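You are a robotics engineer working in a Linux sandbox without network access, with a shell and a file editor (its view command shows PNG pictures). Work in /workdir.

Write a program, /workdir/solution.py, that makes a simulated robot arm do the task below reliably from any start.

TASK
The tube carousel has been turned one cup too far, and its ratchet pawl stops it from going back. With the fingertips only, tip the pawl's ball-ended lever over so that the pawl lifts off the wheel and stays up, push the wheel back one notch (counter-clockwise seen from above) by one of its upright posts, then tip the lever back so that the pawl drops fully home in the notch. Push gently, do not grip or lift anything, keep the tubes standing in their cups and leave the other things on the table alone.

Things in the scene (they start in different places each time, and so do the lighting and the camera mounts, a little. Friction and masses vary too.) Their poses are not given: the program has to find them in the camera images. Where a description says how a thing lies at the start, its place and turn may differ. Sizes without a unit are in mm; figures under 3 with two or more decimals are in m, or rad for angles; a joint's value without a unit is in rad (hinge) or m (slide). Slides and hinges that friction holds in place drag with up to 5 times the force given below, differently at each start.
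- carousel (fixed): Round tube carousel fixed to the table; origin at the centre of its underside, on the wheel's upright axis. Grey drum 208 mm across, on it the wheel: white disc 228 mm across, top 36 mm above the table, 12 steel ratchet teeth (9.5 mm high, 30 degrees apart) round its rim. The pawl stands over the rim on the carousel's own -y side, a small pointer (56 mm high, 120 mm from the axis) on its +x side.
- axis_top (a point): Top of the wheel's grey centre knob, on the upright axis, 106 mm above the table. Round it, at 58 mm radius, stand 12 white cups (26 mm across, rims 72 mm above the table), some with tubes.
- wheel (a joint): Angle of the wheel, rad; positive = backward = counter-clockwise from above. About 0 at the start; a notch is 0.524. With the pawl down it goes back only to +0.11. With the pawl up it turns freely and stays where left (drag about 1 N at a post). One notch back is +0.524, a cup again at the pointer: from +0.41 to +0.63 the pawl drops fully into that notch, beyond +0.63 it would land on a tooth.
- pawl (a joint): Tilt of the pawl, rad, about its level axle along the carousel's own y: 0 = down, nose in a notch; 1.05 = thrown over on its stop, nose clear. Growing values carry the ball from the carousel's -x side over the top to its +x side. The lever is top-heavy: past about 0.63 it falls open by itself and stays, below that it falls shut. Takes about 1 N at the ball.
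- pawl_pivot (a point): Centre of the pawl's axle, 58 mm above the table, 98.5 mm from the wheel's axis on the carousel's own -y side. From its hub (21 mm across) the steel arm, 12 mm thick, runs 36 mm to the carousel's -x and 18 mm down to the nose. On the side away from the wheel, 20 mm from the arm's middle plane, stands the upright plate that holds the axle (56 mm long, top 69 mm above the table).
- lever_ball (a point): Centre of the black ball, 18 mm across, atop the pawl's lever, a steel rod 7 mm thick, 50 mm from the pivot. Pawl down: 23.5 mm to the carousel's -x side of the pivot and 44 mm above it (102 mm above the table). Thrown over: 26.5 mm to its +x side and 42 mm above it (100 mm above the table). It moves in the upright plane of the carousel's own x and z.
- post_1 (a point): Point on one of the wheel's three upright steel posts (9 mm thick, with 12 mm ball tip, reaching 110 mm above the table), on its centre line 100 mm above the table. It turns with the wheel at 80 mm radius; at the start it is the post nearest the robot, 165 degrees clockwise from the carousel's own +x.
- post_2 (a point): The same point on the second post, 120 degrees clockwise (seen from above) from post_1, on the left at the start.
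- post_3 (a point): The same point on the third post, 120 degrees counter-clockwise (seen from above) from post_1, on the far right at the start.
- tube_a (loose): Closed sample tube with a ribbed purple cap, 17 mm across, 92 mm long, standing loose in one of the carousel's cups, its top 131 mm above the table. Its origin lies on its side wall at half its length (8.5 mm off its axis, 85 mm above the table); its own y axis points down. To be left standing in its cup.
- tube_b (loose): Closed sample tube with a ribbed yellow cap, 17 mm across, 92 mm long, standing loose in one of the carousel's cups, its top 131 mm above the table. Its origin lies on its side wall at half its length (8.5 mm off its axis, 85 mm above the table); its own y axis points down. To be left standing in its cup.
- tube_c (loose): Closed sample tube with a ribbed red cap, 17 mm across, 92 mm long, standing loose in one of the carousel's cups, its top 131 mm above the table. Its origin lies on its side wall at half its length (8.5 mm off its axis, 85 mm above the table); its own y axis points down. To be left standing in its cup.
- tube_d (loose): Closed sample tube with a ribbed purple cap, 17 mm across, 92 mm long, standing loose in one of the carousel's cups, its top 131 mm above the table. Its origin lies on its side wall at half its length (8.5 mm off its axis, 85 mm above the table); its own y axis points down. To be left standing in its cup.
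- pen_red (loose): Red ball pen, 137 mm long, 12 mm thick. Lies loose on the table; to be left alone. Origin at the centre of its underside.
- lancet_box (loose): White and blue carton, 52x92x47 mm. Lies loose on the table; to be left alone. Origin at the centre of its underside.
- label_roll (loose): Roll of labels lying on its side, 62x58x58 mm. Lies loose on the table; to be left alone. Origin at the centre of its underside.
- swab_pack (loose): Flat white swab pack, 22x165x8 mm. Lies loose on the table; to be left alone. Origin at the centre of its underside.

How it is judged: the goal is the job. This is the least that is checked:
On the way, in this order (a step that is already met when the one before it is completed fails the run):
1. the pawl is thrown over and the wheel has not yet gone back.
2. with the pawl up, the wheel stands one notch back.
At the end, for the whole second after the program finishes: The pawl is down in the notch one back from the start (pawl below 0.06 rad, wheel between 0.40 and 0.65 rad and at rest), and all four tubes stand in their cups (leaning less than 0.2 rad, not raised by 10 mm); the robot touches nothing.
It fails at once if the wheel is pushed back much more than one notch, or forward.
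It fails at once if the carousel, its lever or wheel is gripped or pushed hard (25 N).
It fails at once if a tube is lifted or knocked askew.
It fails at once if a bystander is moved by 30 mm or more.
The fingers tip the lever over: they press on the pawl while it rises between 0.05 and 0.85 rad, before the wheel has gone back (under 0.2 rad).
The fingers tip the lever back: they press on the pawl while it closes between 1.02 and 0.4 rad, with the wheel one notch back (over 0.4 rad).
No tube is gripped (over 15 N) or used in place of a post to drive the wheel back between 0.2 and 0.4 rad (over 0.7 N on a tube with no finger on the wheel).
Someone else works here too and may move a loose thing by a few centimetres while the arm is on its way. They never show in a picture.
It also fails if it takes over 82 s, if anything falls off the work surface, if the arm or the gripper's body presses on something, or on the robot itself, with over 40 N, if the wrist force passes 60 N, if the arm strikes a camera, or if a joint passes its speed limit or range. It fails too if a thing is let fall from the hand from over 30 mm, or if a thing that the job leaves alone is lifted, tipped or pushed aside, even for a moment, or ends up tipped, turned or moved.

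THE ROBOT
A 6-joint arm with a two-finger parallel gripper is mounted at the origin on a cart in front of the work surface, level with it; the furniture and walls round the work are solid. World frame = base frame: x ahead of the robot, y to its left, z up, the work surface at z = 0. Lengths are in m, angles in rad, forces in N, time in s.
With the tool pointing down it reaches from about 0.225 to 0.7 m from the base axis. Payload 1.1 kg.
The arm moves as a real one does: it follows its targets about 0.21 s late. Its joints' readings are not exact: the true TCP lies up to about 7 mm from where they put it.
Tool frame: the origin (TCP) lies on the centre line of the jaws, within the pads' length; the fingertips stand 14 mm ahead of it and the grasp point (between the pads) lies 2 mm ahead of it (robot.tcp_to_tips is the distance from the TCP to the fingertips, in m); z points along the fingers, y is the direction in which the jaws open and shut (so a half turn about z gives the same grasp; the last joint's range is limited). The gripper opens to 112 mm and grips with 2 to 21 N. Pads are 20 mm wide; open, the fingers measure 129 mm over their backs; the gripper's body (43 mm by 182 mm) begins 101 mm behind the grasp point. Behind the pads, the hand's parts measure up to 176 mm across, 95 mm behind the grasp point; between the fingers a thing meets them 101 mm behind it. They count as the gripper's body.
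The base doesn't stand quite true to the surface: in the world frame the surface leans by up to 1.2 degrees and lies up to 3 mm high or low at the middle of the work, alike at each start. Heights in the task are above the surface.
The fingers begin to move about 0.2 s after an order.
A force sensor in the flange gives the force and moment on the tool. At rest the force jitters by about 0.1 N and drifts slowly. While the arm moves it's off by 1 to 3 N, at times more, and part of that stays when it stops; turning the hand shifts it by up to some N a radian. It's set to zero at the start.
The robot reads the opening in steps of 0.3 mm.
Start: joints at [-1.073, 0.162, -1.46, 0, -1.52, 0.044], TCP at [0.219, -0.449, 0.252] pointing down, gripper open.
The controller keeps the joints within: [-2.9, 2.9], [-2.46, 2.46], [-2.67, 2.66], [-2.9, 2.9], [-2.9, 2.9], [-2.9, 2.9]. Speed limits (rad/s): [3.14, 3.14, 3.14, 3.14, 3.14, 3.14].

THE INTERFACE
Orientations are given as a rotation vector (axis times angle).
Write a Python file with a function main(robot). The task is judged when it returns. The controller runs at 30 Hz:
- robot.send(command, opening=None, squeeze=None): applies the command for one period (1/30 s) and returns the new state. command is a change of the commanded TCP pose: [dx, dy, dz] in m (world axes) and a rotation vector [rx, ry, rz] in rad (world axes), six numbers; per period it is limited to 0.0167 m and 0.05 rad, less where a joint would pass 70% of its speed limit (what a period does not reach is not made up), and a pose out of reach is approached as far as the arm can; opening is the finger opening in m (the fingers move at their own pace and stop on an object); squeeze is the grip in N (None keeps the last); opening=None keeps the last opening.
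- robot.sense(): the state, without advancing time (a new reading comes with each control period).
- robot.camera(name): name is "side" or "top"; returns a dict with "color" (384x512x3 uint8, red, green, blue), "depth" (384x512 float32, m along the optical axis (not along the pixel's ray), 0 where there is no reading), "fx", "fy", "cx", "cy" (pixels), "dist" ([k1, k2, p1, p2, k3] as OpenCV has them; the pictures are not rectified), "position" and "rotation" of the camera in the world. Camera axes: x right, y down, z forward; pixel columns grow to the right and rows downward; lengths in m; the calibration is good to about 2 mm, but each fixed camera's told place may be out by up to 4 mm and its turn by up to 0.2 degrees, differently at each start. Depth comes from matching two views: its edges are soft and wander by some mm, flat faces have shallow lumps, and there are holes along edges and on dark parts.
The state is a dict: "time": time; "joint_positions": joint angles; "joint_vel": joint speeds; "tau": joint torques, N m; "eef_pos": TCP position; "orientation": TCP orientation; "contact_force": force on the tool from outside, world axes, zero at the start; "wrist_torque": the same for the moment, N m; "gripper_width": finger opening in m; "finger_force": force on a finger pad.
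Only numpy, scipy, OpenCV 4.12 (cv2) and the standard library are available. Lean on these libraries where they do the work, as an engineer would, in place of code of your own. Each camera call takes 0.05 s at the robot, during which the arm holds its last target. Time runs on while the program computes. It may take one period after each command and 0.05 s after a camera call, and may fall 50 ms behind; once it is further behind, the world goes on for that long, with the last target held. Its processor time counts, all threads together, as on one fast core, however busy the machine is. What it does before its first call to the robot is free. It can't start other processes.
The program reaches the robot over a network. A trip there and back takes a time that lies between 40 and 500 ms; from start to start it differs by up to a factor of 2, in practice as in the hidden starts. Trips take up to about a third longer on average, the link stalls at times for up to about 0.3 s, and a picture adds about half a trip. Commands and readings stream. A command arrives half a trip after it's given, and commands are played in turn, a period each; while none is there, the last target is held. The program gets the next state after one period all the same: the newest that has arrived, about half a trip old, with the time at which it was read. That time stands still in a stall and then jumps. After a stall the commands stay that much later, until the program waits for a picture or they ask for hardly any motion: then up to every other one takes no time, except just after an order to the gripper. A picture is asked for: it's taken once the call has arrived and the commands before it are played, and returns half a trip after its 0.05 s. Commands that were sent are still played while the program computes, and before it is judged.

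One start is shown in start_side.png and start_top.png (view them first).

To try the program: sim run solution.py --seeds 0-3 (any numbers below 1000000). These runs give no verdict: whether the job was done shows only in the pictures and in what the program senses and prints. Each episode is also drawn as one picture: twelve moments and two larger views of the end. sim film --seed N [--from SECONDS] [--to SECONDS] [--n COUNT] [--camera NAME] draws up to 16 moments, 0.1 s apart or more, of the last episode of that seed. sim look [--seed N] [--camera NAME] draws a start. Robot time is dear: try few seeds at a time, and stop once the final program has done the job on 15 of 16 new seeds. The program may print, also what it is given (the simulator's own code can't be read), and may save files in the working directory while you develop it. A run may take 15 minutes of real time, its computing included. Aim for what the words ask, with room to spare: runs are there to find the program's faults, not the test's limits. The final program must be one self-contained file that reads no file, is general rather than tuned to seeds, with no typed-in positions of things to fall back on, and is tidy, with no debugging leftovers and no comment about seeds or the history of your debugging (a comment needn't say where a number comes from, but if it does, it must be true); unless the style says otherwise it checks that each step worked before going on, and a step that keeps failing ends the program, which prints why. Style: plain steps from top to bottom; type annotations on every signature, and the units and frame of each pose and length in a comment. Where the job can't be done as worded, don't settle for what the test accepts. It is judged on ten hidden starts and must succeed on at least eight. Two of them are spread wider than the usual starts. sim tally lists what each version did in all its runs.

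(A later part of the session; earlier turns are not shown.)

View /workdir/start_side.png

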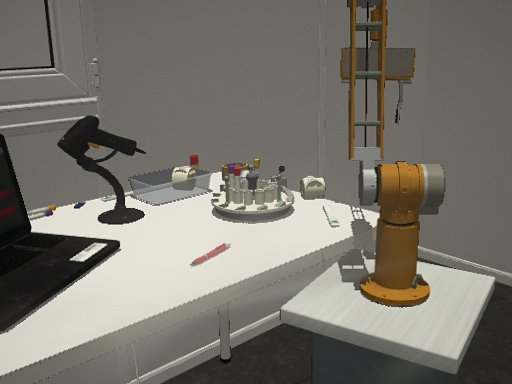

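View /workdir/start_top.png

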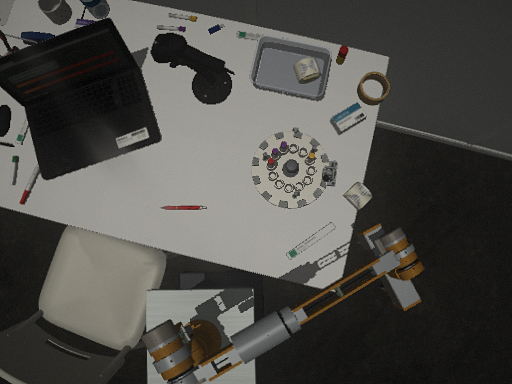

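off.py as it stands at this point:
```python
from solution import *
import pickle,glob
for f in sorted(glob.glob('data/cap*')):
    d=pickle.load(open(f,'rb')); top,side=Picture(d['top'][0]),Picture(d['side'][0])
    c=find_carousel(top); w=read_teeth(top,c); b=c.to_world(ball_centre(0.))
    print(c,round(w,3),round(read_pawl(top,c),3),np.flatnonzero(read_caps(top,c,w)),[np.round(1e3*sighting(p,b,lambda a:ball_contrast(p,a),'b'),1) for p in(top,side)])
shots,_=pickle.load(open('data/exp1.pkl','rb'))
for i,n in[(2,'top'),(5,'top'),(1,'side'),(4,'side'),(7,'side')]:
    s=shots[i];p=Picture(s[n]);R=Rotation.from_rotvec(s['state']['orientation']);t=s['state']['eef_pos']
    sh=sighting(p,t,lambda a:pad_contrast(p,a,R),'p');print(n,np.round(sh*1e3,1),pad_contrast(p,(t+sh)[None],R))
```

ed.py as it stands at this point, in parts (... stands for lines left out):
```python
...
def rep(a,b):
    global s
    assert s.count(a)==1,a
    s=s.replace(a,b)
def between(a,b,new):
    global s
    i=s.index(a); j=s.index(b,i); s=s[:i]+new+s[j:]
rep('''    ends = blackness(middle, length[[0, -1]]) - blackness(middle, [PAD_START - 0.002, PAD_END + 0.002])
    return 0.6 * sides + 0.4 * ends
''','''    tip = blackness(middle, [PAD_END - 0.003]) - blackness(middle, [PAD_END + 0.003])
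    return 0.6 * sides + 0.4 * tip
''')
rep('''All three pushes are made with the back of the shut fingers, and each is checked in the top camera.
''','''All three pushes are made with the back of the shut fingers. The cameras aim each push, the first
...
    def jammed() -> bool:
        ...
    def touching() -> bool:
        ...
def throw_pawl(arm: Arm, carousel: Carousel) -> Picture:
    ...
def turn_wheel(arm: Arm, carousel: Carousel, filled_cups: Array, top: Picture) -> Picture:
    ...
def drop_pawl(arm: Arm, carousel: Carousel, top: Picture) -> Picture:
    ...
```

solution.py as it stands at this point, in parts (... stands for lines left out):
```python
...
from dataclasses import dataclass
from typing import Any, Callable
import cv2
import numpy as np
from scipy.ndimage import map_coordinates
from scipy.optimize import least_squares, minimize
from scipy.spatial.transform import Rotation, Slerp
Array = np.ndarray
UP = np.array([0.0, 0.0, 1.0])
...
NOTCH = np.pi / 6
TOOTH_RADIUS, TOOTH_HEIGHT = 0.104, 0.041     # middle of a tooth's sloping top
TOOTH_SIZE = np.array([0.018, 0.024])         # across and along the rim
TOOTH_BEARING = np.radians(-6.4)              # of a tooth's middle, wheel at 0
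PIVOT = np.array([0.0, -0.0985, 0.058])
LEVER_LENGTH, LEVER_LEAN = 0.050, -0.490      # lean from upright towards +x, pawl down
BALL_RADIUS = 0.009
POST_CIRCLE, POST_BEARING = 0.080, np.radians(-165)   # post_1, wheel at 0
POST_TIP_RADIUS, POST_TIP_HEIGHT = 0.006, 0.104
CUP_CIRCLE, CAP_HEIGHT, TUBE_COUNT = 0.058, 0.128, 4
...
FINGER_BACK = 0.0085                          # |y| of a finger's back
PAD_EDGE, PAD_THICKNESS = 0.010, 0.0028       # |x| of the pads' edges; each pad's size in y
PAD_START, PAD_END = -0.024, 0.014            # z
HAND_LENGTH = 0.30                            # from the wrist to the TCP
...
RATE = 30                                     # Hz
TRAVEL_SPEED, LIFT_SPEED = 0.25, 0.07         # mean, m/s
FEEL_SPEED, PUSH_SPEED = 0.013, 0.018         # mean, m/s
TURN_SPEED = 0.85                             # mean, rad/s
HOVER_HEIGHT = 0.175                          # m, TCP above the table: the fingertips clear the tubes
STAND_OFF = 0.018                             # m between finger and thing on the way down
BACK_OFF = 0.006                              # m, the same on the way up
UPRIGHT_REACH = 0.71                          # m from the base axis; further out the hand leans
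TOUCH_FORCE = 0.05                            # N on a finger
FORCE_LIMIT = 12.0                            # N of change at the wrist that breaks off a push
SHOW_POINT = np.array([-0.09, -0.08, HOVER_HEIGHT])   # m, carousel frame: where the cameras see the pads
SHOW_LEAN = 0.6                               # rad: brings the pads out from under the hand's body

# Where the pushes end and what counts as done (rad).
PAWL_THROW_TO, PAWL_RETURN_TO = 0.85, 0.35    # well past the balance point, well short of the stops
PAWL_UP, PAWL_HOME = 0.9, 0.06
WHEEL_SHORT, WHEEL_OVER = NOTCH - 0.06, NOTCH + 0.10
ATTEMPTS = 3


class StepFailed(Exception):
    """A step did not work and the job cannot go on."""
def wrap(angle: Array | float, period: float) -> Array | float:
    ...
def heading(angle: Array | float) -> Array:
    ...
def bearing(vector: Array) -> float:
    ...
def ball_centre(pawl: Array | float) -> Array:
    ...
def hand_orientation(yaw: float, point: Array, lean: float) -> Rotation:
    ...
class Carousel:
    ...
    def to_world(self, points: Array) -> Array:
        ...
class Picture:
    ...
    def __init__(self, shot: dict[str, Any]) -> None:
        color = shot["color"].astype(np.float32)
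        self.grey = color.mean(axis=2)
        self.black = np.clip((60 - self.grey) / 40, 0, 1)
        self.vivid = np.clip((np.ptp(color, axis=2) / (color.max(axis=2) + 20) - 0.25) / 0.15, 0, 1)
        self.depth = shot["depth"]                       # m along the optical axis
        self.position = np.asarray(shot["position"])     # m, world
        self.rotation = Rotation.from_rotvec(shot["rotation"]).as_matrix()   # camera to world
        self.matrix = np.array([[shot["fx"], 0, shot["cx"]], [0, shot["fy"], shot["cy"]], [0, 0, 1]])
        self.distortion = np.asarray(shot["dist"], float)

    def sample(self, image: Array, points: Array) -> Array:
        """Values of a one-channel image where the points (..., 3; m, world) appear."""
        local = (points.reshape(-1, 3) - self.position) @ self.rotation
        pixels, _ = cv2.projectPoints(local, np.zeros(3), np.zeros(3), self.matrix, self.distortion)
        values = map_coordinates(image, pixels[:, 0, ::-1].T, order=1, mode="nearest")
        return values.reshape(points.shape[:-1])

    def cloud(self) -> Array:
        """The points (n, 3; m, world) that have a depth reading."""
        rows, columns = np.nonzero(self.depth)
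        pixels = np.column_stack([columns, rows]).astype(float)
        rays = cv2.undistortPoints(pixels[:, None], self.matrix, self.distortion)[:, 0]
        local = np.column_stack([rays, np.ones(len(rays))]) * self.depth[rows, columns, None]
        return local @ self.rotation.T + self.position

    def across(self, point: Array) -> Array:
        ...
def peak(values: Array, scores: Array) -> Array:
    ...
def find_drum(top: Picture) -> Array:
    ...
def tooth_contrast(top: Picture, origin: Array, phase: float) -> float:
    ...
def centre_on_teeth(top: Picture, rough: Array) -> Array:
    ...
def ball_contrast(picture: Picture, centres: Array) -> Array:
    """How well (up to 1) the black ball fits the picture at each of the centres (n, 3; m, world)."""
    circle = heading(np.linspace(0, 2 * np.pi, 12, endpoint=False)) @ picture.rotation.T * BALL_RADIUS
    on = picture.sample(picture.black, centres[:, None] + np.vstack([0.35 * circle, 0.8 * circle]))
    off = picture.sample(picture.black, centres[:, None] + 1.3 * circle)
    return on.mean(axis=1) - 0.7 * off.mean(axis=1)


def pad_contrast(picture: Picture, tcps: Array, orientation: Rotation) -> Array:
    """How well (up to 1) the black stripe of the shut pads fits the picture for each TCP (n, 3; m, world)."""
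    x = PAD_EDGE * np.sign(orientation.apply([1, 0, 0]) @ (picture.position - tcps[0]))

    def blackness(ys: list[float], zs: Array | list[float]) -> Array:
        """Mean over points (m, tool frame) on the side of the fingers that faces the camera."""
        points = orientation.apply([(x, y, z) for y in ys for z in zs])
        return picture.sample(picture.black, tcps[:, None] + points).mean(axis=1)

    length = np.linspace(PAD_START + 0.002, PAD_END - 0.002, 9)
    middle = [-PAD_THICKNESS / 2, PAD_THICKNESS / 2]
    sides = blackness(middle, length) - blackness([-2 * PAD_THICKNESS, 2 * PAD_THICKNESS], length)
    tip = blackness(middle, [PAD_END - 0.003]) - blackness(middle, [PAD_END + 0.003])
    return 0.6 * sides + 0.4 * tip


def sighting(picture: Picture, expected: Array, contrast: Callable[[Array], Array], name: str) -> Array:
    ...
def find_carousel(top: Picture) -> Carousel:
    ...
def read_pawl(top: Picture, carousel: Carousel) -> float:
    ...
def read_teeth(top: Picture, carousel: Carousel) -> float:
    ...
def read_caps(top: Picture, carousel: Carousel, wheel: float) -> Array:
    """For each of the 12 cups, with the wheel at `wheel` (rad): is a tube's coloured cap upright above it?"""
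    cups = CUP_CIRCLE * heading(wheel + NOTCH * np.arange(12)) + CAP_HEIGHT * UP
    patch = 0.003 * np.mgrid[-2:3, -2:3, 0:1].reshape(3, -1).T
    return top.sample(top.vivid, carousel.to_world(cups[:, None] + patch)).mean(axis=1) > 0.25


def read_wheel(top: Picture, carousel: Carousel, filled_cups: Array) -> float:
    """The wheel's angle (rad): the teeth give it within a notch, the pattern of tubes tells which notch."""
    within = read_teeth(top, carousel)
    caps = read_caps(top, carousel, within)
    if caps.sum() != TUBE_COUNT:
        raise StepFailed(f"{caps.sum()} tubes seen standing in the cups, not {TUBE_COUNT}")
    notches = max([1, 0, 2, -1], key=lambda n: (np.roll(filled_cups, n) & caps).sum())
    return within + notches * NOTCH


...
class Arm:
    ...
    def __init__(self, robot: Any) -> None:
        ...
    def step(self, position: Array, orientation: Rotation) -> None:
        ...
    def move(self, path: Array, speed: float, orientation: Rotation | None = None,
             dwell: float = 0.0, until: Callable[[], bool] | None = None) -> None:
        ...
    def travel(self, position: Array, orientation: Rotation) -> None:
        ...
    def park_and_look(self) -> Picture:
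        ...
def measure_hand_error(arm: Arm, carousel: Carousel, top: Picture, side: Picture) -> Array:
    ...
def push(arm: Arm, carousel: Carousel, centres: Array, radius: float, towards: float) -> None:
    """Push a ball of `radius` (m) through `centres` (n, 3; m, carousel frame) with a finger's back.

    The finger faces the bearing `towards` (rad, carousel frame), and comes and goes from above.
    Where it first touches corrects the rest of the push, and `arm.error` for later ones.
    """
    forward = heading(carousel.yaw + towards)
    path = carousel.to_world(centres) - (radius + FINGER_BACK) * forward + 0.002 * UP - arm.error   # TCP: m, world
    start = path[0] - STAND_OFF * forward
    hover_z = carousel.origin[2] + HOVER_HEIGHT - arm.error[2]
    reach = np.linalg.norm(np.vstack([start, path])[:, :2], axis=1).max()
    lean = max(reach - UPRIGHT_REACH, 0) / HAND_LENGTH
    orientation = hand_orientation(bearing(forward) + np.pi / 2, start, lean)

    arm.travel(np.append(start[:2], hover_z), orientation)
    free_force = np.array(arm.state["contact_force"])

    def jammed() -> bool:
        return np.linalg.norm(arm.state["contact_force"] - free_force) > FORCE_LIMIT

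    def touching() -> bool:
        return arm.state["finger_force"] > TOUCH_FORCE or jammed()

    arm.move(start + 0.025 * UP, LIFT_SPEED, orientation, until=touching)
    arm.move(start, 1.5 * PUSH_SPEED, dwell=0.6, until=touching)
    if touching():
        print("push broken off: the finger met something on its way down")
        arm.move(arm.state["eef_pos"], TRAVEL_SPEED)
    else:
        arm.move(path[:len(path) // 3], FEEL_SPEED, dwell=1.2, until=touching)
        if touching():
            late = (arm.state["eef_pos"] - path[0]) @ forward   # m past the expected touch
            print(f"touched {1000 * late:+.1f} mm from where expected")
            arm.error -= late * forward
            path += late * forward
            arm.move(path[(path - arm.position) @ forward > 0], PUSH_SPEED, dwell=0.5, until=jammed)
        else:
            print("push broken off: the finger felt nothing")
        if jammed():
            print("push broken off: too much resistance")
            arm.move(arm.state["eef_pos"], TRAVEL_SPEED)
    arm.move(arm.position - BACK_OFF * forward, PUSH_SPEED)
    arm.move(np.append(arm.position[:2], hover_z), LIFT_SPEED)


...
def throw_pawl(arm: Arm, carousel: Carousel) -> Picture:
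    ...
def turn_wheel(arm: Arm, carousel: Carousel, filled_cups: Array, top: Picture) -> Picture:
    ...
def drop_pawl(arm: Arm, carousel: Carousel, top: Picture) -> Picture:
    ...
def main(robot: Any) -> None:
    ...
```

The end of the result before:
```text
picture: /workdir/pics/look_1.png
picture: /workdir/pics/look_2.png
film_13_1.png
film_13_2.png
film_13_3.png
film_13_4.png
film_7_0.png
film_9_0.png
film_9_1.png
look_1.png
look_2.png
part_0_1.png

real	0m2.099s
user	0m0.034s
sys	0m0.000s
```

```bash
cd /workdir; mkdir -p looks; for s in $(seq 100 139); do for c in side top; do f=$(sim look --seed $s --camera $c | awk '{print $2}'); mv $f looks/${c}_$s.png; done; done; python3 -c "
import cv2,numpy as np
for c,sl,o in(('side',np.s_[125:245,130:330],'a'),('top',np.s_[70:230,160:360],'b')):
    I=[cv2.imread(f'looks/{c}_{s}.png') for s in range(100,140)];print(I[0].shape)
    I=[cv2.resize(i,(512,384),interpolation=cv2.INTER_AREA)[sl] for i in I]
    cv2.imwrite(o+'.png',np.vstack([np.hstack(I[k:k+8]) for k in range(0,40,8)]))"
```

View /workdir/a.png

View /workdir/b.png

```text
(384, 512, 3)
(384, 512, 3)
```

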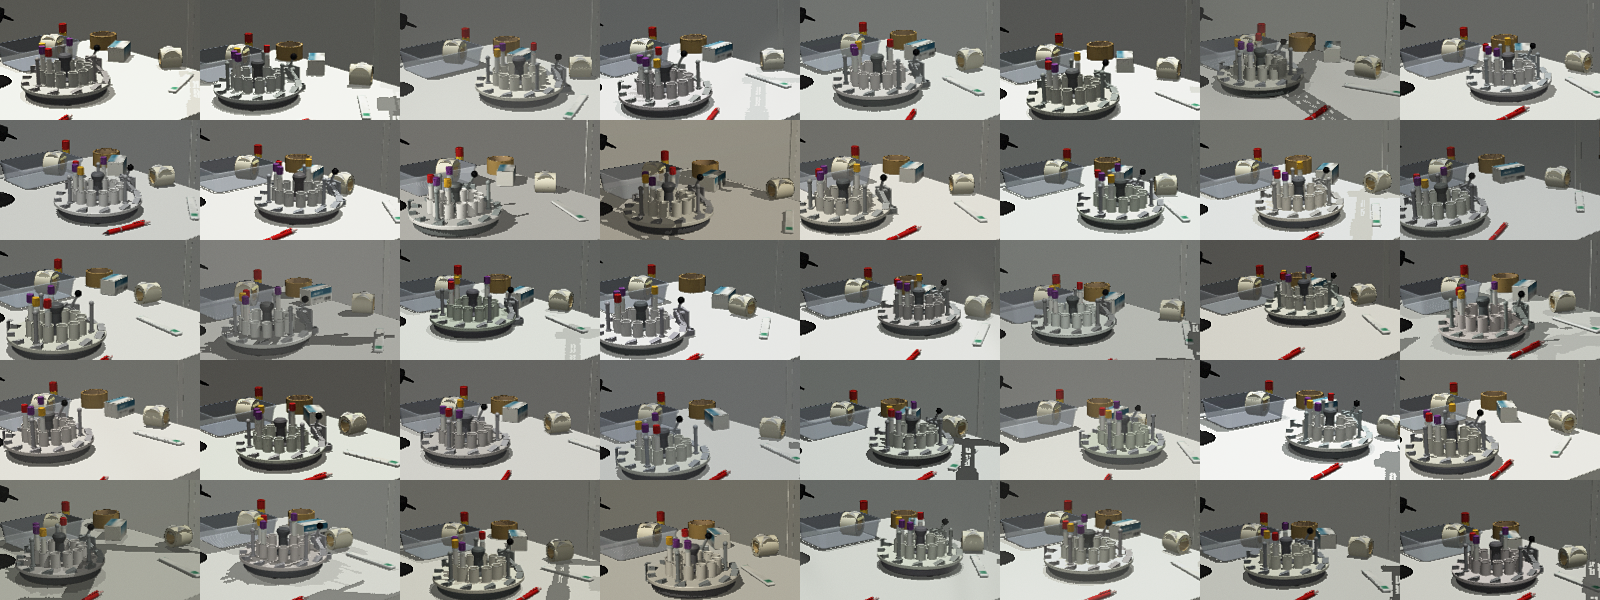

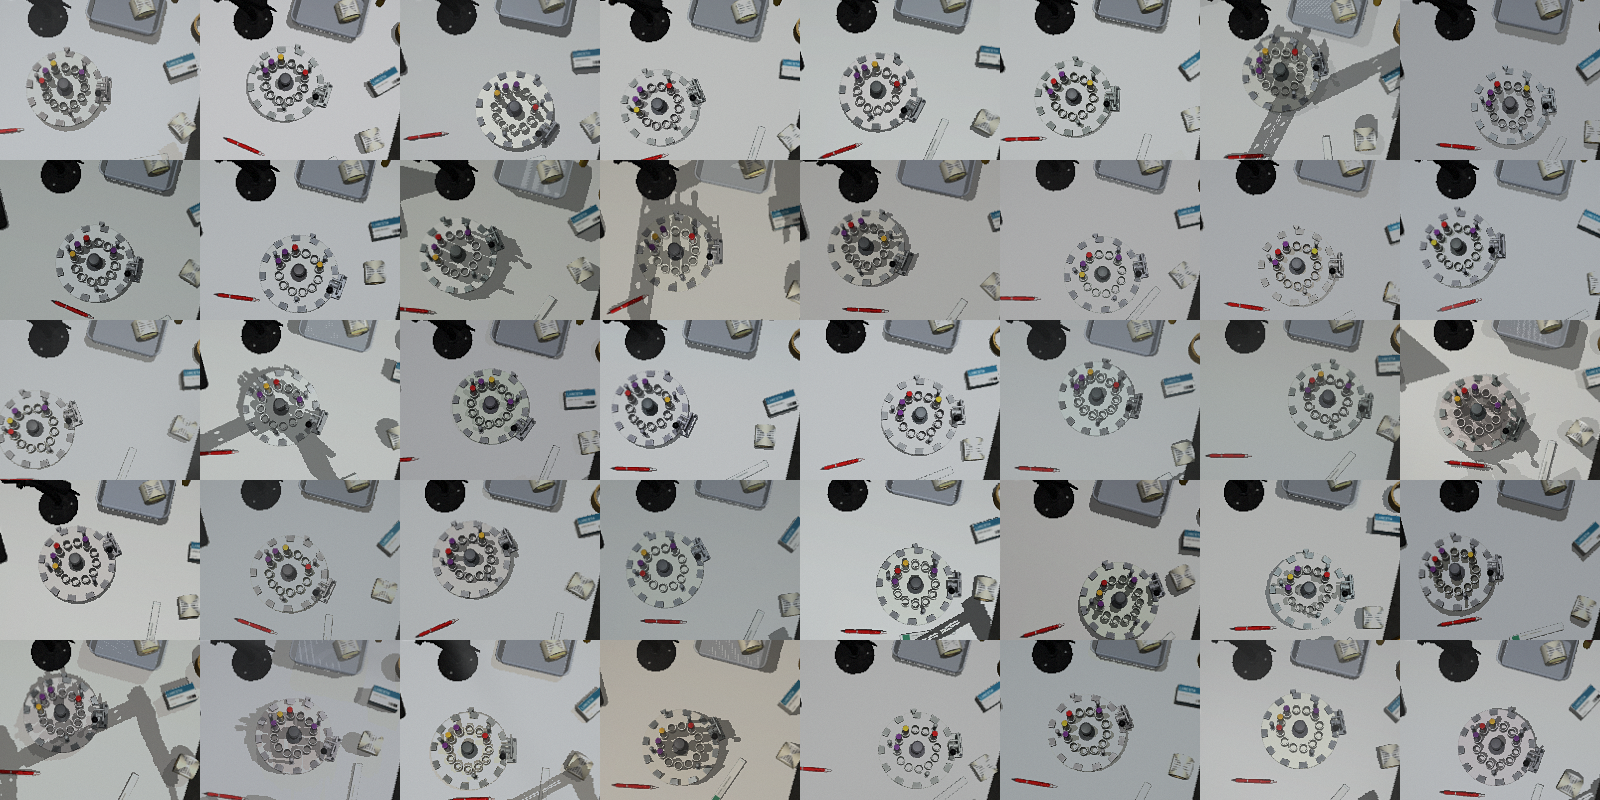

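```bash
cd /workdir; cat > short.py <<'E'

def throw_pawl(arm, carousel): raise StepFailed("look only")
_s=sighting
def sighting(picture, expected, contrast, name):
    try:
        r=_s(picture, expected, contrast, name); print(name, np.round(r*1e3,1), contrast((expected+r)[None]).round(2)); return r
    except StepFailed as e:
        print(e); return np.zeros(3)
E
cat solution.py short.py hook.py > devs.py; sim run devs.py --seeds 102,106,110,111,117,121,123,129,132,135 | grep -v -e peaks -e drawn -e printed
```

```text
seed 102: ran (5.92 s, 0.08 s of it while the program computed)
    carousel at [ 0.466 -0.21   0.002] m, turned -0.64 rad; wheel at 0.016 rad; tubes in cups [ 1  2  3 10]
    ball (top camera) [1.  0.9 0. ] [0.6]
    finger pads (top camera) [4.6 3.4 0.1] [0.65]
    ball (side camera) [-2.7 -1.9  0.8] [0.55]
    finger pads (side camera) [ 2.3 -1.3  9.5] [0.62]
    hand error [3.5 2.8 9.4] mm
    stopped: look only
    data/run_305055_14.pkl
seed 106: ran (6.82 s, 0.08 s of it while the program computed)
    carousel at [ 0.588 -0.153 -0.008] m, turned 0.28 rad; wheel at -0.000 rad; tubes in cups [ 1  2  3 10]
    ball (top camera) [ 0.   0.1 -0. ] [0.93]
    finger pads (top camera) [-1.3 -0.9 -0.2] [0.73]
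    ball (side camera) [4.8 1.5 7. ] [0.47]
    finger pads (side camera) [4.1 0.9 8. ] [0.84]
    hand error [-1.1 -0.7  1.1] mm
    stopped: look only
    data/run_266108_16.pkl
seed 110: ran (6.8 s, 0.1 s of it while the program computed)
    carousel at [ 0.519 -0.07  -0.001] m, turned 0.45 rad; wheel at 0.012 rad; tubes in cups [ 1  2  3 10]
    ball (top camera) [-0.4  1.3 -0. ] [0.9]
    finger pads (top camera) [-5.7 -1.1 -0.9] [0.8]
    ball (side camera) [6.4 2.9 6.4] [0.82]
    finger pads (side camera) [ 4.2 -0.6 13.6] [0.84]
    hand error [-5.4 -1.6  7.7] mm
    stopped: look only
    data/run_277828_15.pkl
seed 111: ran (6.07 s, 0.11 s of it while the program computed)
    carousel at [ 0.533 -0.106 -0.   ] m, turned -0.00 rad; wheel at 0.006 rad; tubes in cups [ 1  2  3 10]
    ball (top camera) [-0.1 -0.2 -0. ] [0.87]
    finger pads (top camera) [ 1.1 -2.8  0.1] [0.85]
    ball (side camera) [1.9 0.7 2.3] [0.86]
    finger pads (side camera) [ 2.6 -1.4 11.8] [0.85]
    hand error [ 0.5 -2.5  9.5] mm
    stopped: look only
    data/run_305032_13.pkl
seed 117: ran (6.27 s, 0.11 s of it while the program computed)
    carousel at [ 0.528 -0.112 -0.005] m, turned -0.35 rad; wheel at 0.025 rad; tubes in cups [ 1  2  3 10]
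    ball (top camera) [-0.6 -1.1 -0.1] [0.94]
    finger pads (top camera) [-1.7  3.3 -0. ] [0.86]
    ball (side camera) [-2.2 -1.2 -1.1] [0.67]
    finger pads (side camera) [1.1 0.1 2.1] [0.74]
    hand error [-0.5  4.9  4.3] mm
    stopped: look only
    data/run_306598_17.pkl
seed 121: ran (6.32 s, 0.08 s of it while the program computed)
    carousel at [ 0.57  -0.203  0.003] m, turned -0.21 rad; wheel at 0.017 rad; tubes in cups [ 1  2  3 10]
    ball (top camera) [0.8 1.5 0. ] [0.57]
    finger pads (top camera) [-0.8 -2.9  0.1] [0.63]
    ball (side camera) [ 6.8  6.7 -6.6] [0.9]
    finger pads (side camera) [4.3 1.5 5.2] [0.6]
    hand error [-3.5 -3.6 12.2] mm
    stopped: look only
    data/run_267063_18.pkl
seed 123: ran (6.5 s, 0.09 s of it while the program computed)
    carousel at [ 0.506 -0.124 -0.002] m, turned -0.39 rad; wheel at 0.010 rad; tubes in cups [ 1  2  3 10]
    ball (top camera) [1.6 2.  0.2] [0.91]
    finger pads (top camera) [4.1 4.8 0.5] [0.83]
    ball (side camera) [-3.5 -3.   1.9] [0.85]
    finger pads (side camera) [ 1.  -1.1  6.1] [0.89]
    hand error [2.7 3.1 4.6] mm
    stopped: look only
    data/run_280751_19.pkl
seed 129: ran (5.86 s, 0.09 s of it while the program computed)
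    carousel at [ 0.451 -0.249 -0.005] m, turned 0.42 rad; wheel at -0.006 rad; tubes in cups [ 1  2  3 10]
    ball (top camera) [ 0.8 -2.3  0.4] [0.77]
    finger pads (top camera) [-0.1 -1.   0.1] [0.81]
    ball (side camera) [-1.8 -1.  -0.3] [0.59]
    finger pads (side camera) [-0.8 -1.   2.3] [0.59]
    hand error [-0.8  2.1  3.2] mm
    stopped: look only
    data/run_291683_20.pkl
seed 132: ran (6.27 s, 0.07 s of it while the program computed)
    carousel at [ 0.564 -0.092 -0.002] m, turned 0.00 rad; wheel at 0.003 rad; tubes in cups [ 1  2  3 10]
    ball (top camera) [0.5 1.3 0.1] [0.9]
    finger pads (top camera) [ 3.8 -3.5  0.5] [0.8]
    ball (side camera) [ 1.6  2.1 -2.6] [0.8]
    finger pads (side camera) [4.9 1.6 6.6] [0.81]
    hand error [ 3.6 -3.9  8.3] mm
    stopped: look only
    data/run_296526_21.pkl
seed 135: ran (6.16 s, 0.09 s of it while the program computed)
    carousel at [ 0.462 -0.134 -0.008] m, turned 0.48 rad; wheel at 0.013 rad; tubes in cups [ 1  2  3 10]
    ball (top camera) [-0.3  1.4 -0.1] [0.72]
    finger pads (top camera) [-0.7 -3.1  0.1] [0.76]
    ball (side camera) [3.8 1.4 4.1] [0.93]
    finger pads (side camera) [4.4 1.7 4.7] [0.89]
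    hand error [ 1.  -3.6 -0.3] mm
    stopped: look only
    data/run_276818_22.pkl
10 run
```

```bash
cd /workdir; cat > v5.py <<'E'
import sys,pickle
from solution import *
exec(open('v4.py').read().split('rows=[]')[0])
rows=[]
for f in sys.argv[1:]:
    shots,log=pickle.load(open(f,'rb')); top,side=Picture(shots[0][1]),Picture(shots[1][1])
    c=find_carousel(top); b=c.to_world(ball_centre(0.)); t=[]; w=read_teeth(top,c); o=[]
    for first,(n,s,st) in zip((top,side),shots[2:4]):
        p=Picture(s);R=Rotation.from_rotvec(st['orientation']);tp=st['eef_pos']
        sh=sighting(p,tp,lambda a:pad_contrast(p,a,R),'p'); bs=sighting(first,b,lambda a:ball_contrast(first,a),'b')
        x=PAD_EDGE*np.sign(R.apply([1,0,0])@(p.position-tp))
        Q=R.apply([(x,y,z) for y in(-.0028,.0028) for z in (PAD_START,PAD_END)])
        o+=[n,'floor',int(np.percentile(first.grey,1)),'ballgrey',int(first.sample(first.grey,b+bs+np.zeros((1,3)))[0]),'pad',int(p.sample(p.grey,(tp+sh+Q.mean(0))[None])[0]),round(pad_contrast(p,(tp+sh)[None],R)[0],2),round(ball_contrast(first,(b+bs)[None])[0],2)]
        t.append(crop(s,tp,20,[(tp+sh+Q,(0,255,0))]))
    cups = CUP_CIRCLE * heading(w + NOTCH * np.arange(12)) + CAP_HEIGHT * UP
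    patch = 0.003 * np.mgrid[-2:3, -2:3, 0:1].reshape(3, -1).T
    print(*o,'teeth',round(tooth_contrast(top,c.origin,c.yaw+TOOTH_BEARING+w),2),'caps',np.sort(top.sample(top.vivid, c.to_world(cups[:, None] + patch)).mean(axis=1))[7:9].round(2))
    t.append(crop(shots[1][1],b,20,[(b+bs,(0,255,0))]))
    rows.append(np.hstack(t))
h=len(rows)//2
cv2.imwrite('a.png',np.hstack([np.vstack(rows[:h]),np.vstack(rows[h:2*h])]))
E
python3 v5.py data/run_*_{13,14,15,16,17,18,19,20,21,22}.pkl
```

View /workdir/a.png

```text
top floor 5 ballgrey 14 pad 2 0.85 0.87 side floor 5 ballgrey 10 pad 8 0.85 0.86 teeth 0.63 caps [0.   0.55]
top floor 4 ballgrey 40 pad 31 0.65 0.6 side floor 14 ballgrey 37 pad 29 0.62 0.55 teeth 0.69 caps [0.   0.58]
top floor 1 ballgrey 11 pad 4 0.8 0.9 side floor 6 ballgrey 19 pad 11 0.84 0.82 teeth 0.7 caps [0.   0.56]
top floor 4 ballgrey 14 pad 1 0.73 0.93 side floor 9 ballgrey 40 pad 10 0.84 0.47 teeth 0.58 caps [0.   0.67]
top floor 4 ballgrey 14 pad 3 0.86 0.94 side floor 19 ballgrey 33 pad 26 0.74 0.67 teeth 0.41 caps [0.   0.62]
top floor 11 ballgrey 40 pad 28 0.63 0.57 side floor 10 ballgrey 17 pad 23 0.6 0.9 teeth 0.75 caps [0.   0.56]
top floor 2 ballgrey 14 pad 4 0.83 0.91 side floor 4 ballgrey 12 pad 8 0.89 0.85 teeth 0.62 caps [0.   0.64]
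top floor 1 ballgrey 12 pad 6 0.81 0.77 side floor 19 ballgrey 34 pad 31 0.59 0.59 teeth 0.77 caps [0.   0.56]
top floor 3 ballgrey 20 pad 4 0.8 0.9 side floor 11 ballgrey 25 pad 20 0.81 0.8 teeth 0.56 caps [0.   0.68]
top floor 9 ballgrey 32 pad 18 0.76 0.72 side floor 5 ballgrey 16 pad 9 0.89 0.93 teeth 0.63 caps [0.   0.44]
```

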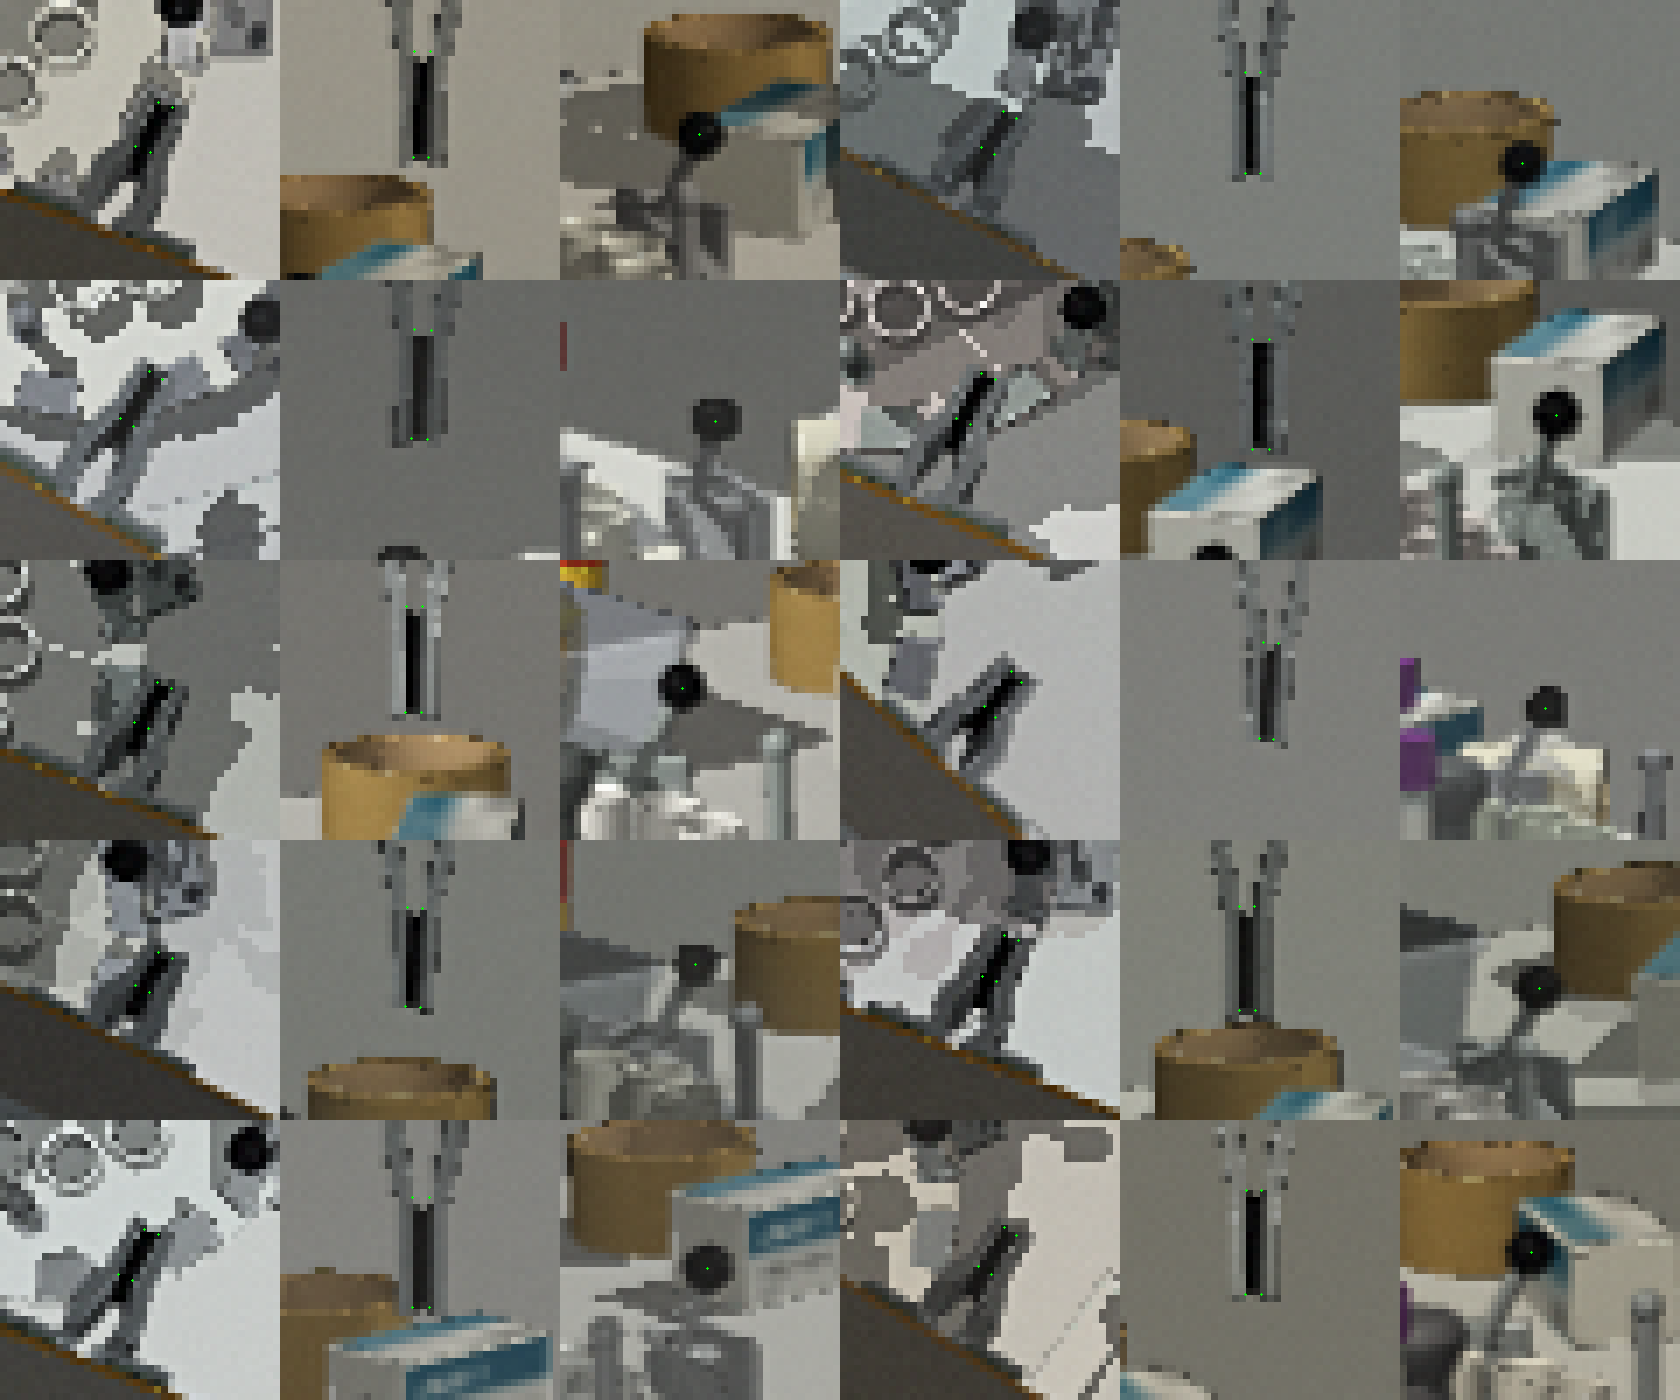

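```bash
cd /workdir; cat > ed2.py <<'E'
exec(open('ed.py').read().split("rep('''    ends")[0])
rep("        self.black = np.clip((60 - self.grey) / 40, 0, 1)\n","")
rep('''    def cloud(self)''','''    def blackness(self, places: Array) -> Array:
        """An image of how black (0 to 1) each pixel is.

        Glare lifts black in places, so its level is taken from the darkest of the `places` searched
        (n, k, 3: n groups of points; m, world).
        """
        level = min(np.median(self.sample(self.grey, places), axis=1).min(), 60)
        return np.clip((level + 45 - self.grey) / 35, 0, 1)

    def cloud(self)''')
between("    on = picture.sample(picture.black","\n\ndef pad_contrast",'''    on = centres[:, None] + np.vstack([0.35 * circle, 0.8 * circle])
    off = centres[:, None] + 1.3 * circle
    black = picture.blackness(on)
    return picture.sample(black, on).mean(axis=1) - 0.7 * picture.sample(black, off).mean(axis=1)
''')
between("    def blackness(ys","\n\ndef sighting",'''    def points(ys: list[float], zs: list[float]) -> Array:
        """A grid (m, tool frame) on the fingers' side that faces the camera, as points (n, k, 3; m, world)."""
        return tcps[:, None] + orientation.apply([(x, y, z) for y in ys for z in zs])

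    length = list(np.linspace(PAD_START + 0.002, PAD_END - 0.002, 9))
    middle = [-PAD_THICKNESS / 2, PAD_THICKNESS / 2]
    regions = [points(middle, length), points([-2 * PAD_THICKNESS, 2 * PAD_THICKNESS], length),
               points(middle, [PAD_END - 0.003]), points(middle, [PAD_END + 0.003])]
    black = picture.blackness(regions[0])
    stripe, beside, tip, beyond = (picture.sample(black, region).mean(axis=1) for region in regions)
    return 0.6 * (stripe - beside) + 0.4 * (tip - beyond)
''')
rep('''    return top.sample(top.vivid, carousel.to_world(cups[:, None] + patch)).mean(axis=1) > 0.25
''','''    caps = top.sample(top.vivid, carousel.to_world(cups[:, None] + patch)).mean(axis=1) > 0.2
    if caps.sum() != TUBE_COUNT:
        raise StepFailed(f"{caps.sum()} tubes seen standing in the cups, not {TUBE_COUNT}")
    return caps
''')
rep('''    caps = read_caps(top, carousel, within)
    if caps.sum() != TUBE_COUNT:
        raise StepFailed(f"{caps.sum()} tubes seen standing in the cups, not {TUBE_COUNT}")
''','''    caps = read_caps(top, carousel, within)
''')
rep("(color.max(axis=2) + 20) - 0.25) / 0.15, 0, 1)","(color.max(axis=2) + 20) - 0.22) / 0.12, 0, 1)")
between('''        if touching():
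            late''','''        if jammed():''','''        if not touching():
            print("push broken off: the finger felt nothing")
        elif not jammed():
            late = (arm.state["eef_pos"] - path[0]) @ forward   # m past the expected touch
            print(f"touched {1000 * late:+.1f} mm from where expected")
            arm.error -= late * forward
            path += late * forward
            arm.move(path[(path - arm.position) @ forward > 0], PUSH_SPEED, dwell=0.5, until=jammed)
''')
rep('''    def jammed() -> bool:
''','''    def jammed() -> bool:
        """Does the hand meet more resistance than a push should?"""
''')
rep('''    def touching() -> bool:
''','''    def touching() -> bool:
        """Does the hand meet anything?"""
''')
open('solution.py','w').write(s)
E
python3 ed2.py; cat > stress.py <<'E'
import pickle,glob
from solution import *
class A:
    def __init__(s,shots,f): s.sh=shots; s.i=2; s.robot=s; s.f=f
    def travel(s,*a):
        st=s.sh[s.i][2]; s.position=st['eef_pos']; s.orientation=Rotation.from_rotvec(st['orientation'])
    def camera(s,n): s.i+=1; return s.f(s.sh[s.i-1][1])
for fn in sorted(glob.glob('data/run_*'),key=lambda f:int(f.split('_')[-1][:-4])):
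    shots,_=pickle.load(open(fn,'rb')); out=[]
    for g,v in[(1,0),(.9,25),(.65,0),(1.35,0)]:
        f=lambda s:{**s,'color':np.clip(s['color']*float(g)+v,0,255).astype(np.uint8)}
        try:
            top,side=Picture(f(shots[0][1])),Picture(f(shots[1][1])); c=find_carousel(top); w=read_teeth(top,c); cups=read_caps(top,c,w)
            e=measure_hand_error(A(shots,f),c,top,side)
            r=np.r_[c.origin[:2]*1e3,e*1e3,c.yaw*100,w*100,[100*x for s in shots[4:] for x in(read_pawl(Picture(f(s[1])),c),read_wheel(Picture(f(s[1])),c,cups))]]
            if v==0 and g==1: r0=r; out.append(str(np.round(e*1e3,1)))
            else: out.append('%.1f@%d'%(np.abs(r-r0).max(),np.abs(r-r0).argmax()))
        except StepFailed as ex: out.append(str(ex))
    print(fn,out)
E
python3 stress.py
```

```text
data/run_300043_7.pkl ['[-2.5  7.6  6.4]', '0.3@3', '1.7@3', '0.6@4']
data/run_297823_8.pkl ['[ 2.2 -0.   5.7]', '0.8@1', '1.7@9', '0.3@4']
data/run_300043_9.pkl ['[-2.5  7.6  6.4]', '0.3@3', '1.7@3', '0.6@4']
data/run_300269_10.pkl ['[ 3.  -4.6  3.9]', '3.9@9', '14.1@9', '1.4@11']
data/run_301797_11.pkl ['[-4.2 -0.4  2.8]', '0.4@4', '1.2@2', '1.3@4']
data/run_284834_12.pkl ['[2.7 0.2 9.3]', '0.3@10', '0.8@4', '0.5@9']
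data/run_305032_13.pkl ['[ 0.4 -2.4  9.4]', '0.1@3', '0.7@4', '0.4@4']
data/run_305055_14.pkl ['[4.4 2.3 8.6]', '0.5@2', '0.8@3', '0.7@2']
data/run_277828_15.pkl ['[-5.6 -1.6  7.1]', '0.3@6', '0.3@2', '0.2@2']
data/run_266108_16.pkl ['[-1.6 -0.1  1.5]', '0.3@2', '1.5@3', '0.5@4']
data/run_306598_17.pkl ['[-0.7  4.9  3.4]', '0.2@4', '0.6@4', '0.3@4']
data/run_267063_18.pkl ['[-2.9 -3.5 11.8]', '0.3@2', '1.5@2', '0.5@2']
data/run_280751_19.pkl ['[2.7 3.1 4.5]', '0.1@6', '0.2@3', '0.3@5']
data/run_291683_20.pkl ['[-0.4  1.9  2.2]', '0.1@6', '0.3@6', '0.1@4']
data/run_296526_21.pkl ['[ 3.3 -3.8  7.9]', '0.2@2', '0.5@3', '0.5@3']
data/run_276818_22.pkl ['[ 1.4 -4.3 -0.9]', '0.2@0', '0.7@3', '0.7@4']
```

```bash
cd /workdir; cat > t.py <<'E'
import pickle
from solution import *
shots,_=pickle.load(open('data/run_300269_10.pkl','rb'));c=find_carousel(Picture(shots[0][1]))
for g in(1,.65):
  for k in (4,5,6):
    s=shots[k][1];p=Picture({**s,'color':(s['color']*g).astype(np.uint8)})
    print(g,k,round(read_pawl(p,c),3),ball_contrast(p,c.to_world(ball_centre(np.arange(-.2,1.3,.05)))).round(1).tolist())
cv2.imwrite('a.png',np.hstack([cv2.resize(shots[k][1]['color'][120:170,245:290,::-1],None,fx=10,fy=10,interpolation=0) for k in(0,4,5,6)]))
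E
python3 t.py
```

View /workdir/a.png

```text
1 4 1.033 [-0.0, -0.0, -0.0, -0.0, -0.10000000149011612, -0.0, -0.0, -0.0, -0.0, -0.0, -0.10000000149011612, -0.0, -0.10000000149011612, -0.0, 0.0, 0.0, -0.0, -0.10000000149011612, -0.10000000149011612, -0.0, 0.10000000149011612, 0.30000001192092896, 0.5, 0.699999988079071, 0.800000011920929, 0.800000011920929, 0.699999988079071, 0.6000000238418579, 0.4000000059604645, 0.30000001192092896]
1 5 1.033 [-0.0, -0.0, -0.0, -0.0, -0.10000000149011612, -0.0, -0.0, -0.0, -0.0, -0.0, -0.10000000149011612, -0.0, -0.10000000149011612, -0.0, 0.0, 0.0, -0.0, -0.10000000149011612, -0.10000000149011612, -0.0, 0.10000000149011612, 0.30000001192092896, 0.5, 0.699999988079071, 0.800000011920929, 0.8999999761581421, 0.800000011920929, 0.6000000238418579, 0.4000000059604645, 0.30000001192092896]
1 6 0.017 [0.4000000059604645, 0.5, 0.6000000238418579, 0.6000000238418579, 0.699999988079071, 0.699999988079071, 0.5, 0.30000001192092896, 0.20000000298023224, 0.0, -0.10000000149011612, -0.20000000298023224, -0.10000000149011612, -0.0, 0.0, 0.0, 0.0, 0.0, 0.0, -0.0, -0.0, -0.0, 0.0, 0.0, 0.0, -0.0, -0.0, 0.0, 0.0, 0.0]
0.65 4 1.036 [-0.10000000149011612, -0.10000000149011612, -0.0, -0.10000000149011612, -0.10000000149011612, -0.10000000149011612, -0.0, -0.0, -0.0, -0.10000000149011612, -0.10000000149011612, -0.10000000149011612, -0.0, -0.0, 0.10000000149011612, 0.10000000149011612, 0.0, 0.0, 0.0, 0.10000000149011612, 0.20000000298023224, 0.30000001192092896, 0.5, 0.699999988079071, 0.800000011920929, 0.8999999761581421, 0.699999988079071, 0.6000000238418579, 0.4000000059604645, 0.30000001192092896]
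0.65 5 1.039 [-0.10000000149011612, -0.10000000149011612, -0.0, -0.10000000149011612, -0.10000000149011612, -0.10000000149011612, -0.0, -0.0, -0.0, -0.10000000149011612, -0.10000000149011612, -0.10000000149011612, -0.0, 0.0, 0.10000000149011612, 0.10000000149011612, 0.10000000149011612, 0.0, 0.0, 0.10000000149011612, 0.20000000298023224, 0.30000001192092896, 0.5, 0.699999988079071, 0.800000011920929, 0.8999999761581421, 0.800000011920929, 0.6000000238418579, 0.5, 0.30000001192092896]
0.65 6 0.032 [0.5, 0.6000000238418579, 0.6000000238418579, 0.6000000238418579, 0.6000000238418579, 0.6000000238418579, 0.5, 0.4000000059604645, 0.20000000298023224, 0.0, -0.20000000298023224, -0.20000000298023224, -0.10000000149011612, -0.0, 0.10000000149011612, 0.10000000149011612, 0.10000000149011612, 0.0, 0.0, -0.10000000149011612, -0.0, -0.0, 0.0, 0.0, 0.0, -0.0, -0.0, 0.0, -0.0, 0.0]
```

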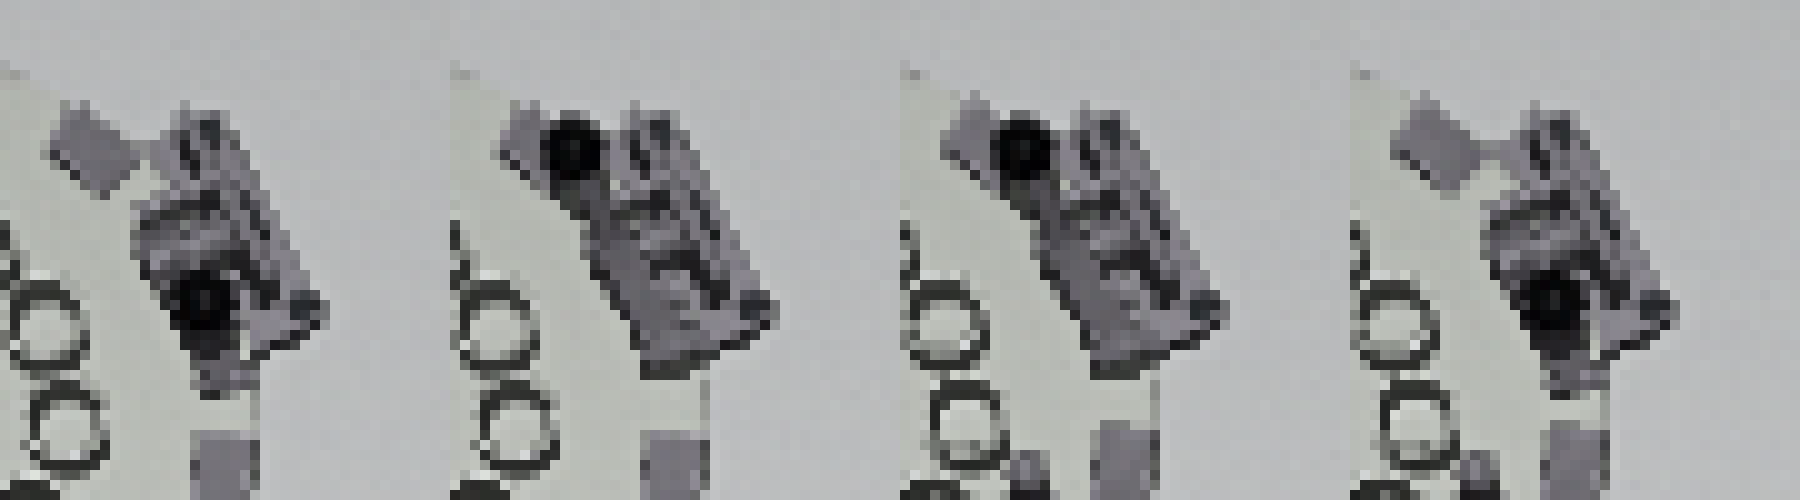

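```bash
cd /workdir; sed -i 's|(level + 45 - self.grey) / 35|(level + 30 - self.grey) / 25|; s|^PAWL_UP, PAWL_HOME = 0.9, 0.06|PAWL_UP, PAWL_HOME = 0.8, 0.06|' solution.py; python3 stress.py;  python3 v5.py data/run_*_{9,10,11,12,13,14,15,16,17,18,19,20,21,22}.pkl; python3 off.py | head -6
```

```text
data/run_300043_7.pkl ['[-2.6  7.7  7. ]', '0.1@1', '0.7@4', '0.3@9']
data/run_297823_8.pkl ['[2.2 0.1 6.2]', '1.0@7', '0.4@4', '0.5@4']
data/run_300043_9.pkl ['[-2.6  7.7  7. ]', '0.1@1', '0.7@4', '0.2@7']
data/run_300269_10.pkl ['[ 2.4 -3.2  5.3]', '0.3@4', '1.3@3', '0.4@4']
data/run_301797_11.pkl ['[-4.8  0.   4.3]', '0.2@4', '1.5@4', '0.4@4']
data/run_284834_12.pkl ['[2.8 0.2 9.8]', '0.3@10', '0.4@4', '1.0@4']
data/run_305032_13.pkl ['[-0.2 -1.9 10.2]', '0.4@3', '0.7@4', '0.9@2']
data/run_305055_14.pkl ['[3.5 2.8 8.8]', '0.2@2', '0.8@2', '0.4@4']
data/run_277828_15.pkl ['[-5.9 -1.7  7.3]', '0.4@6', '0.3@2', '0.3@4']
data/run_266108_16.pkl ['[-2.1  0.1  2.1]', '0.1@6', '0.6@4', '0.2@4']
data/run_306598_17.pkl ['[-1.   5.3  4. ]', '0.1@4', '0.5@4', '0.3@4']
data/run_267063_18.pkl ['[-3.5 -3.4 12. ]', '0.2@5', '0.6@2', '0.4@6']
data/run_280751_19.pkl ['[2.7 3.4 4.7]', '0.1@2', '0.3@5', '0.3@4']
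data/run_291683_20.pkl ['[-0.7  2.1  2.5]', '0.1@2', '0.3@2', '1.5@3']
data/run_296526_21.pkl ['[ 2.8 -3.2  8.1]', '0.1@6', '0.6@3', '0.5@4']
data/run_276818_22.pkl ['[ 1.2 -3.6  0.2]', '0.2@4', '1.0@4', '0.6@4']
top floor 2 ballgrey 11 pad 8 0.76 0.92 side floor 8 ballgrey 13 pad 10 0.88 0.87 teeth 0.74 caps [0.  0.6]
top floor 3 ballgrey 29 pad 5 0.8 0.8 side floor 7 ballgrey 15 pad 8 0.82 0.8 teeth 0.89 caps [0.   0.57]
top floor 4 ballgrey 23 pad 4 0.72 0.91 side floor 15 ballgrey 29 pad 24 0.89 0.88 teeth 0.6 caps [0.   0.73]
top floor 2 ballgrey 18 pad 7 0.82 0.9 side floor 6 ballgrey 18 pad 11 0.89 0.8 teeth 0.64 caps [0.   0.68]
top floor 5 ballgrey 14 pad 2 0.76 0.82 side floor 5 ballgrey 11 pad 9 0.84 0.9 teeth 0.63 caps [0.   0.62]
top floor 4 ballgrey 40 pad 31 0.85 0.93 side floor 14 ballgrey 37 pad 30 0.89 0.93 teeth 0.69 caps [0.   0.61]
top floor 1 ballgrey 11 pad 6 0.8 0.92 side floor 6 ballgrey 19 pad 11 0.88 0.82 teeth 0.7 caps [0.   0.64]
top floor 4 ballgrey 14 pad 4 0.8 0.93 side floor 9 ballgrey 40 pad 10 0.84 0.87 teeth 0.58 caps [0.   0.75]
top floor 4 ballgrey 14 pad 3 0.84 0.91 side floor 19 ballgrey 32 pad 27 0.86 0.93 teeth 0.41 caps [0.   0.66]
top floor 11 ballgrey 38 pad 28 0.8 0.89 side floor 10 ballgrey 17 pad 24 0.87 0.89 teeth 0.75 caps [0.   0.63]
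top floor 2 ballgrey 14 pad 4 0.81 0.93 side floor 4 ballgrey 12 pad 8 0.89 0.84 teeth 0.62 caps [0.  0.7]
top floor 1 ballgrey 10 pad 5 0.74 0.85 side floor 19 ballgrey 34 pad 32 0.87 0.84 teeth 0.77 caps [0.   0.57]
top floor 3 ballgrey 20 pad 3 0.78 0.87 side floor 11 ballgrey 25 pad 19 0.86 0.88 teeth 0.56 caps [0.   0.73]
top floor 9 ballgrey 32 pad 18 0.87 0.9 side floor 5 ballgrey 15 pad 8 0.88 0.92 teeth 0.63 caps [0.   0.53]
Carousel(origin=array([ 0.54451024, -0.14746441, -0.00413624]), yaw=0.2677391516281361) -0.004 -0.001 [ 1  2  3 10] [array([ 0. , -0.1,  0. ]), array([-1.2, -2.2,  3.8])]
Carousel(origin=array([ 0.53274963, -0.14098296, -0.00355658]), yaw=-0.4567237136337122) 0.015 0.011 [ 1  2  3 10] [array([1.6, 1.9, 0.2]), array([-0.4,  1.8, -6.4])]
Carousel(origin=array([ 5.92873019e-01, -1.91866583e-01,  1.14352430e-04]), yaw=-0.3002898882053658) 0.027 0.01 [ 1  2  3 10] [array([1.3, 2. , 0.1]), array([ 3.9,  4.8, -6.3])]
Carousel(origin=array([ 0.51358998, -0.10432175, -0.00531536]), yaw=0.49115104666536014) -0.013 0.004 [ 1  2  3 10] [array([-0.4,  0.9, -0.1]), array([ 1. , -1.2,  5.7])]
Carousel(origin=array([ 0.5088196 , -0.1133411 , -0.00589281]), yaw=0.013169658064696547) -0.006 0.002 [ 1  2  3 10] [array([0.2, 0.4, 0. ]), array([ 1.4, -0.6,  4.6])]
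Carousel(origin=array([ 0.57612747, -0.11837743, -0.00455578]), yaw=-0.27449970347839464) -0.002 0.011 [ 1  2  3 10] [array([0.9, 2. , 0.1]), array([ 4.4,  3.6, -0.8])]
```

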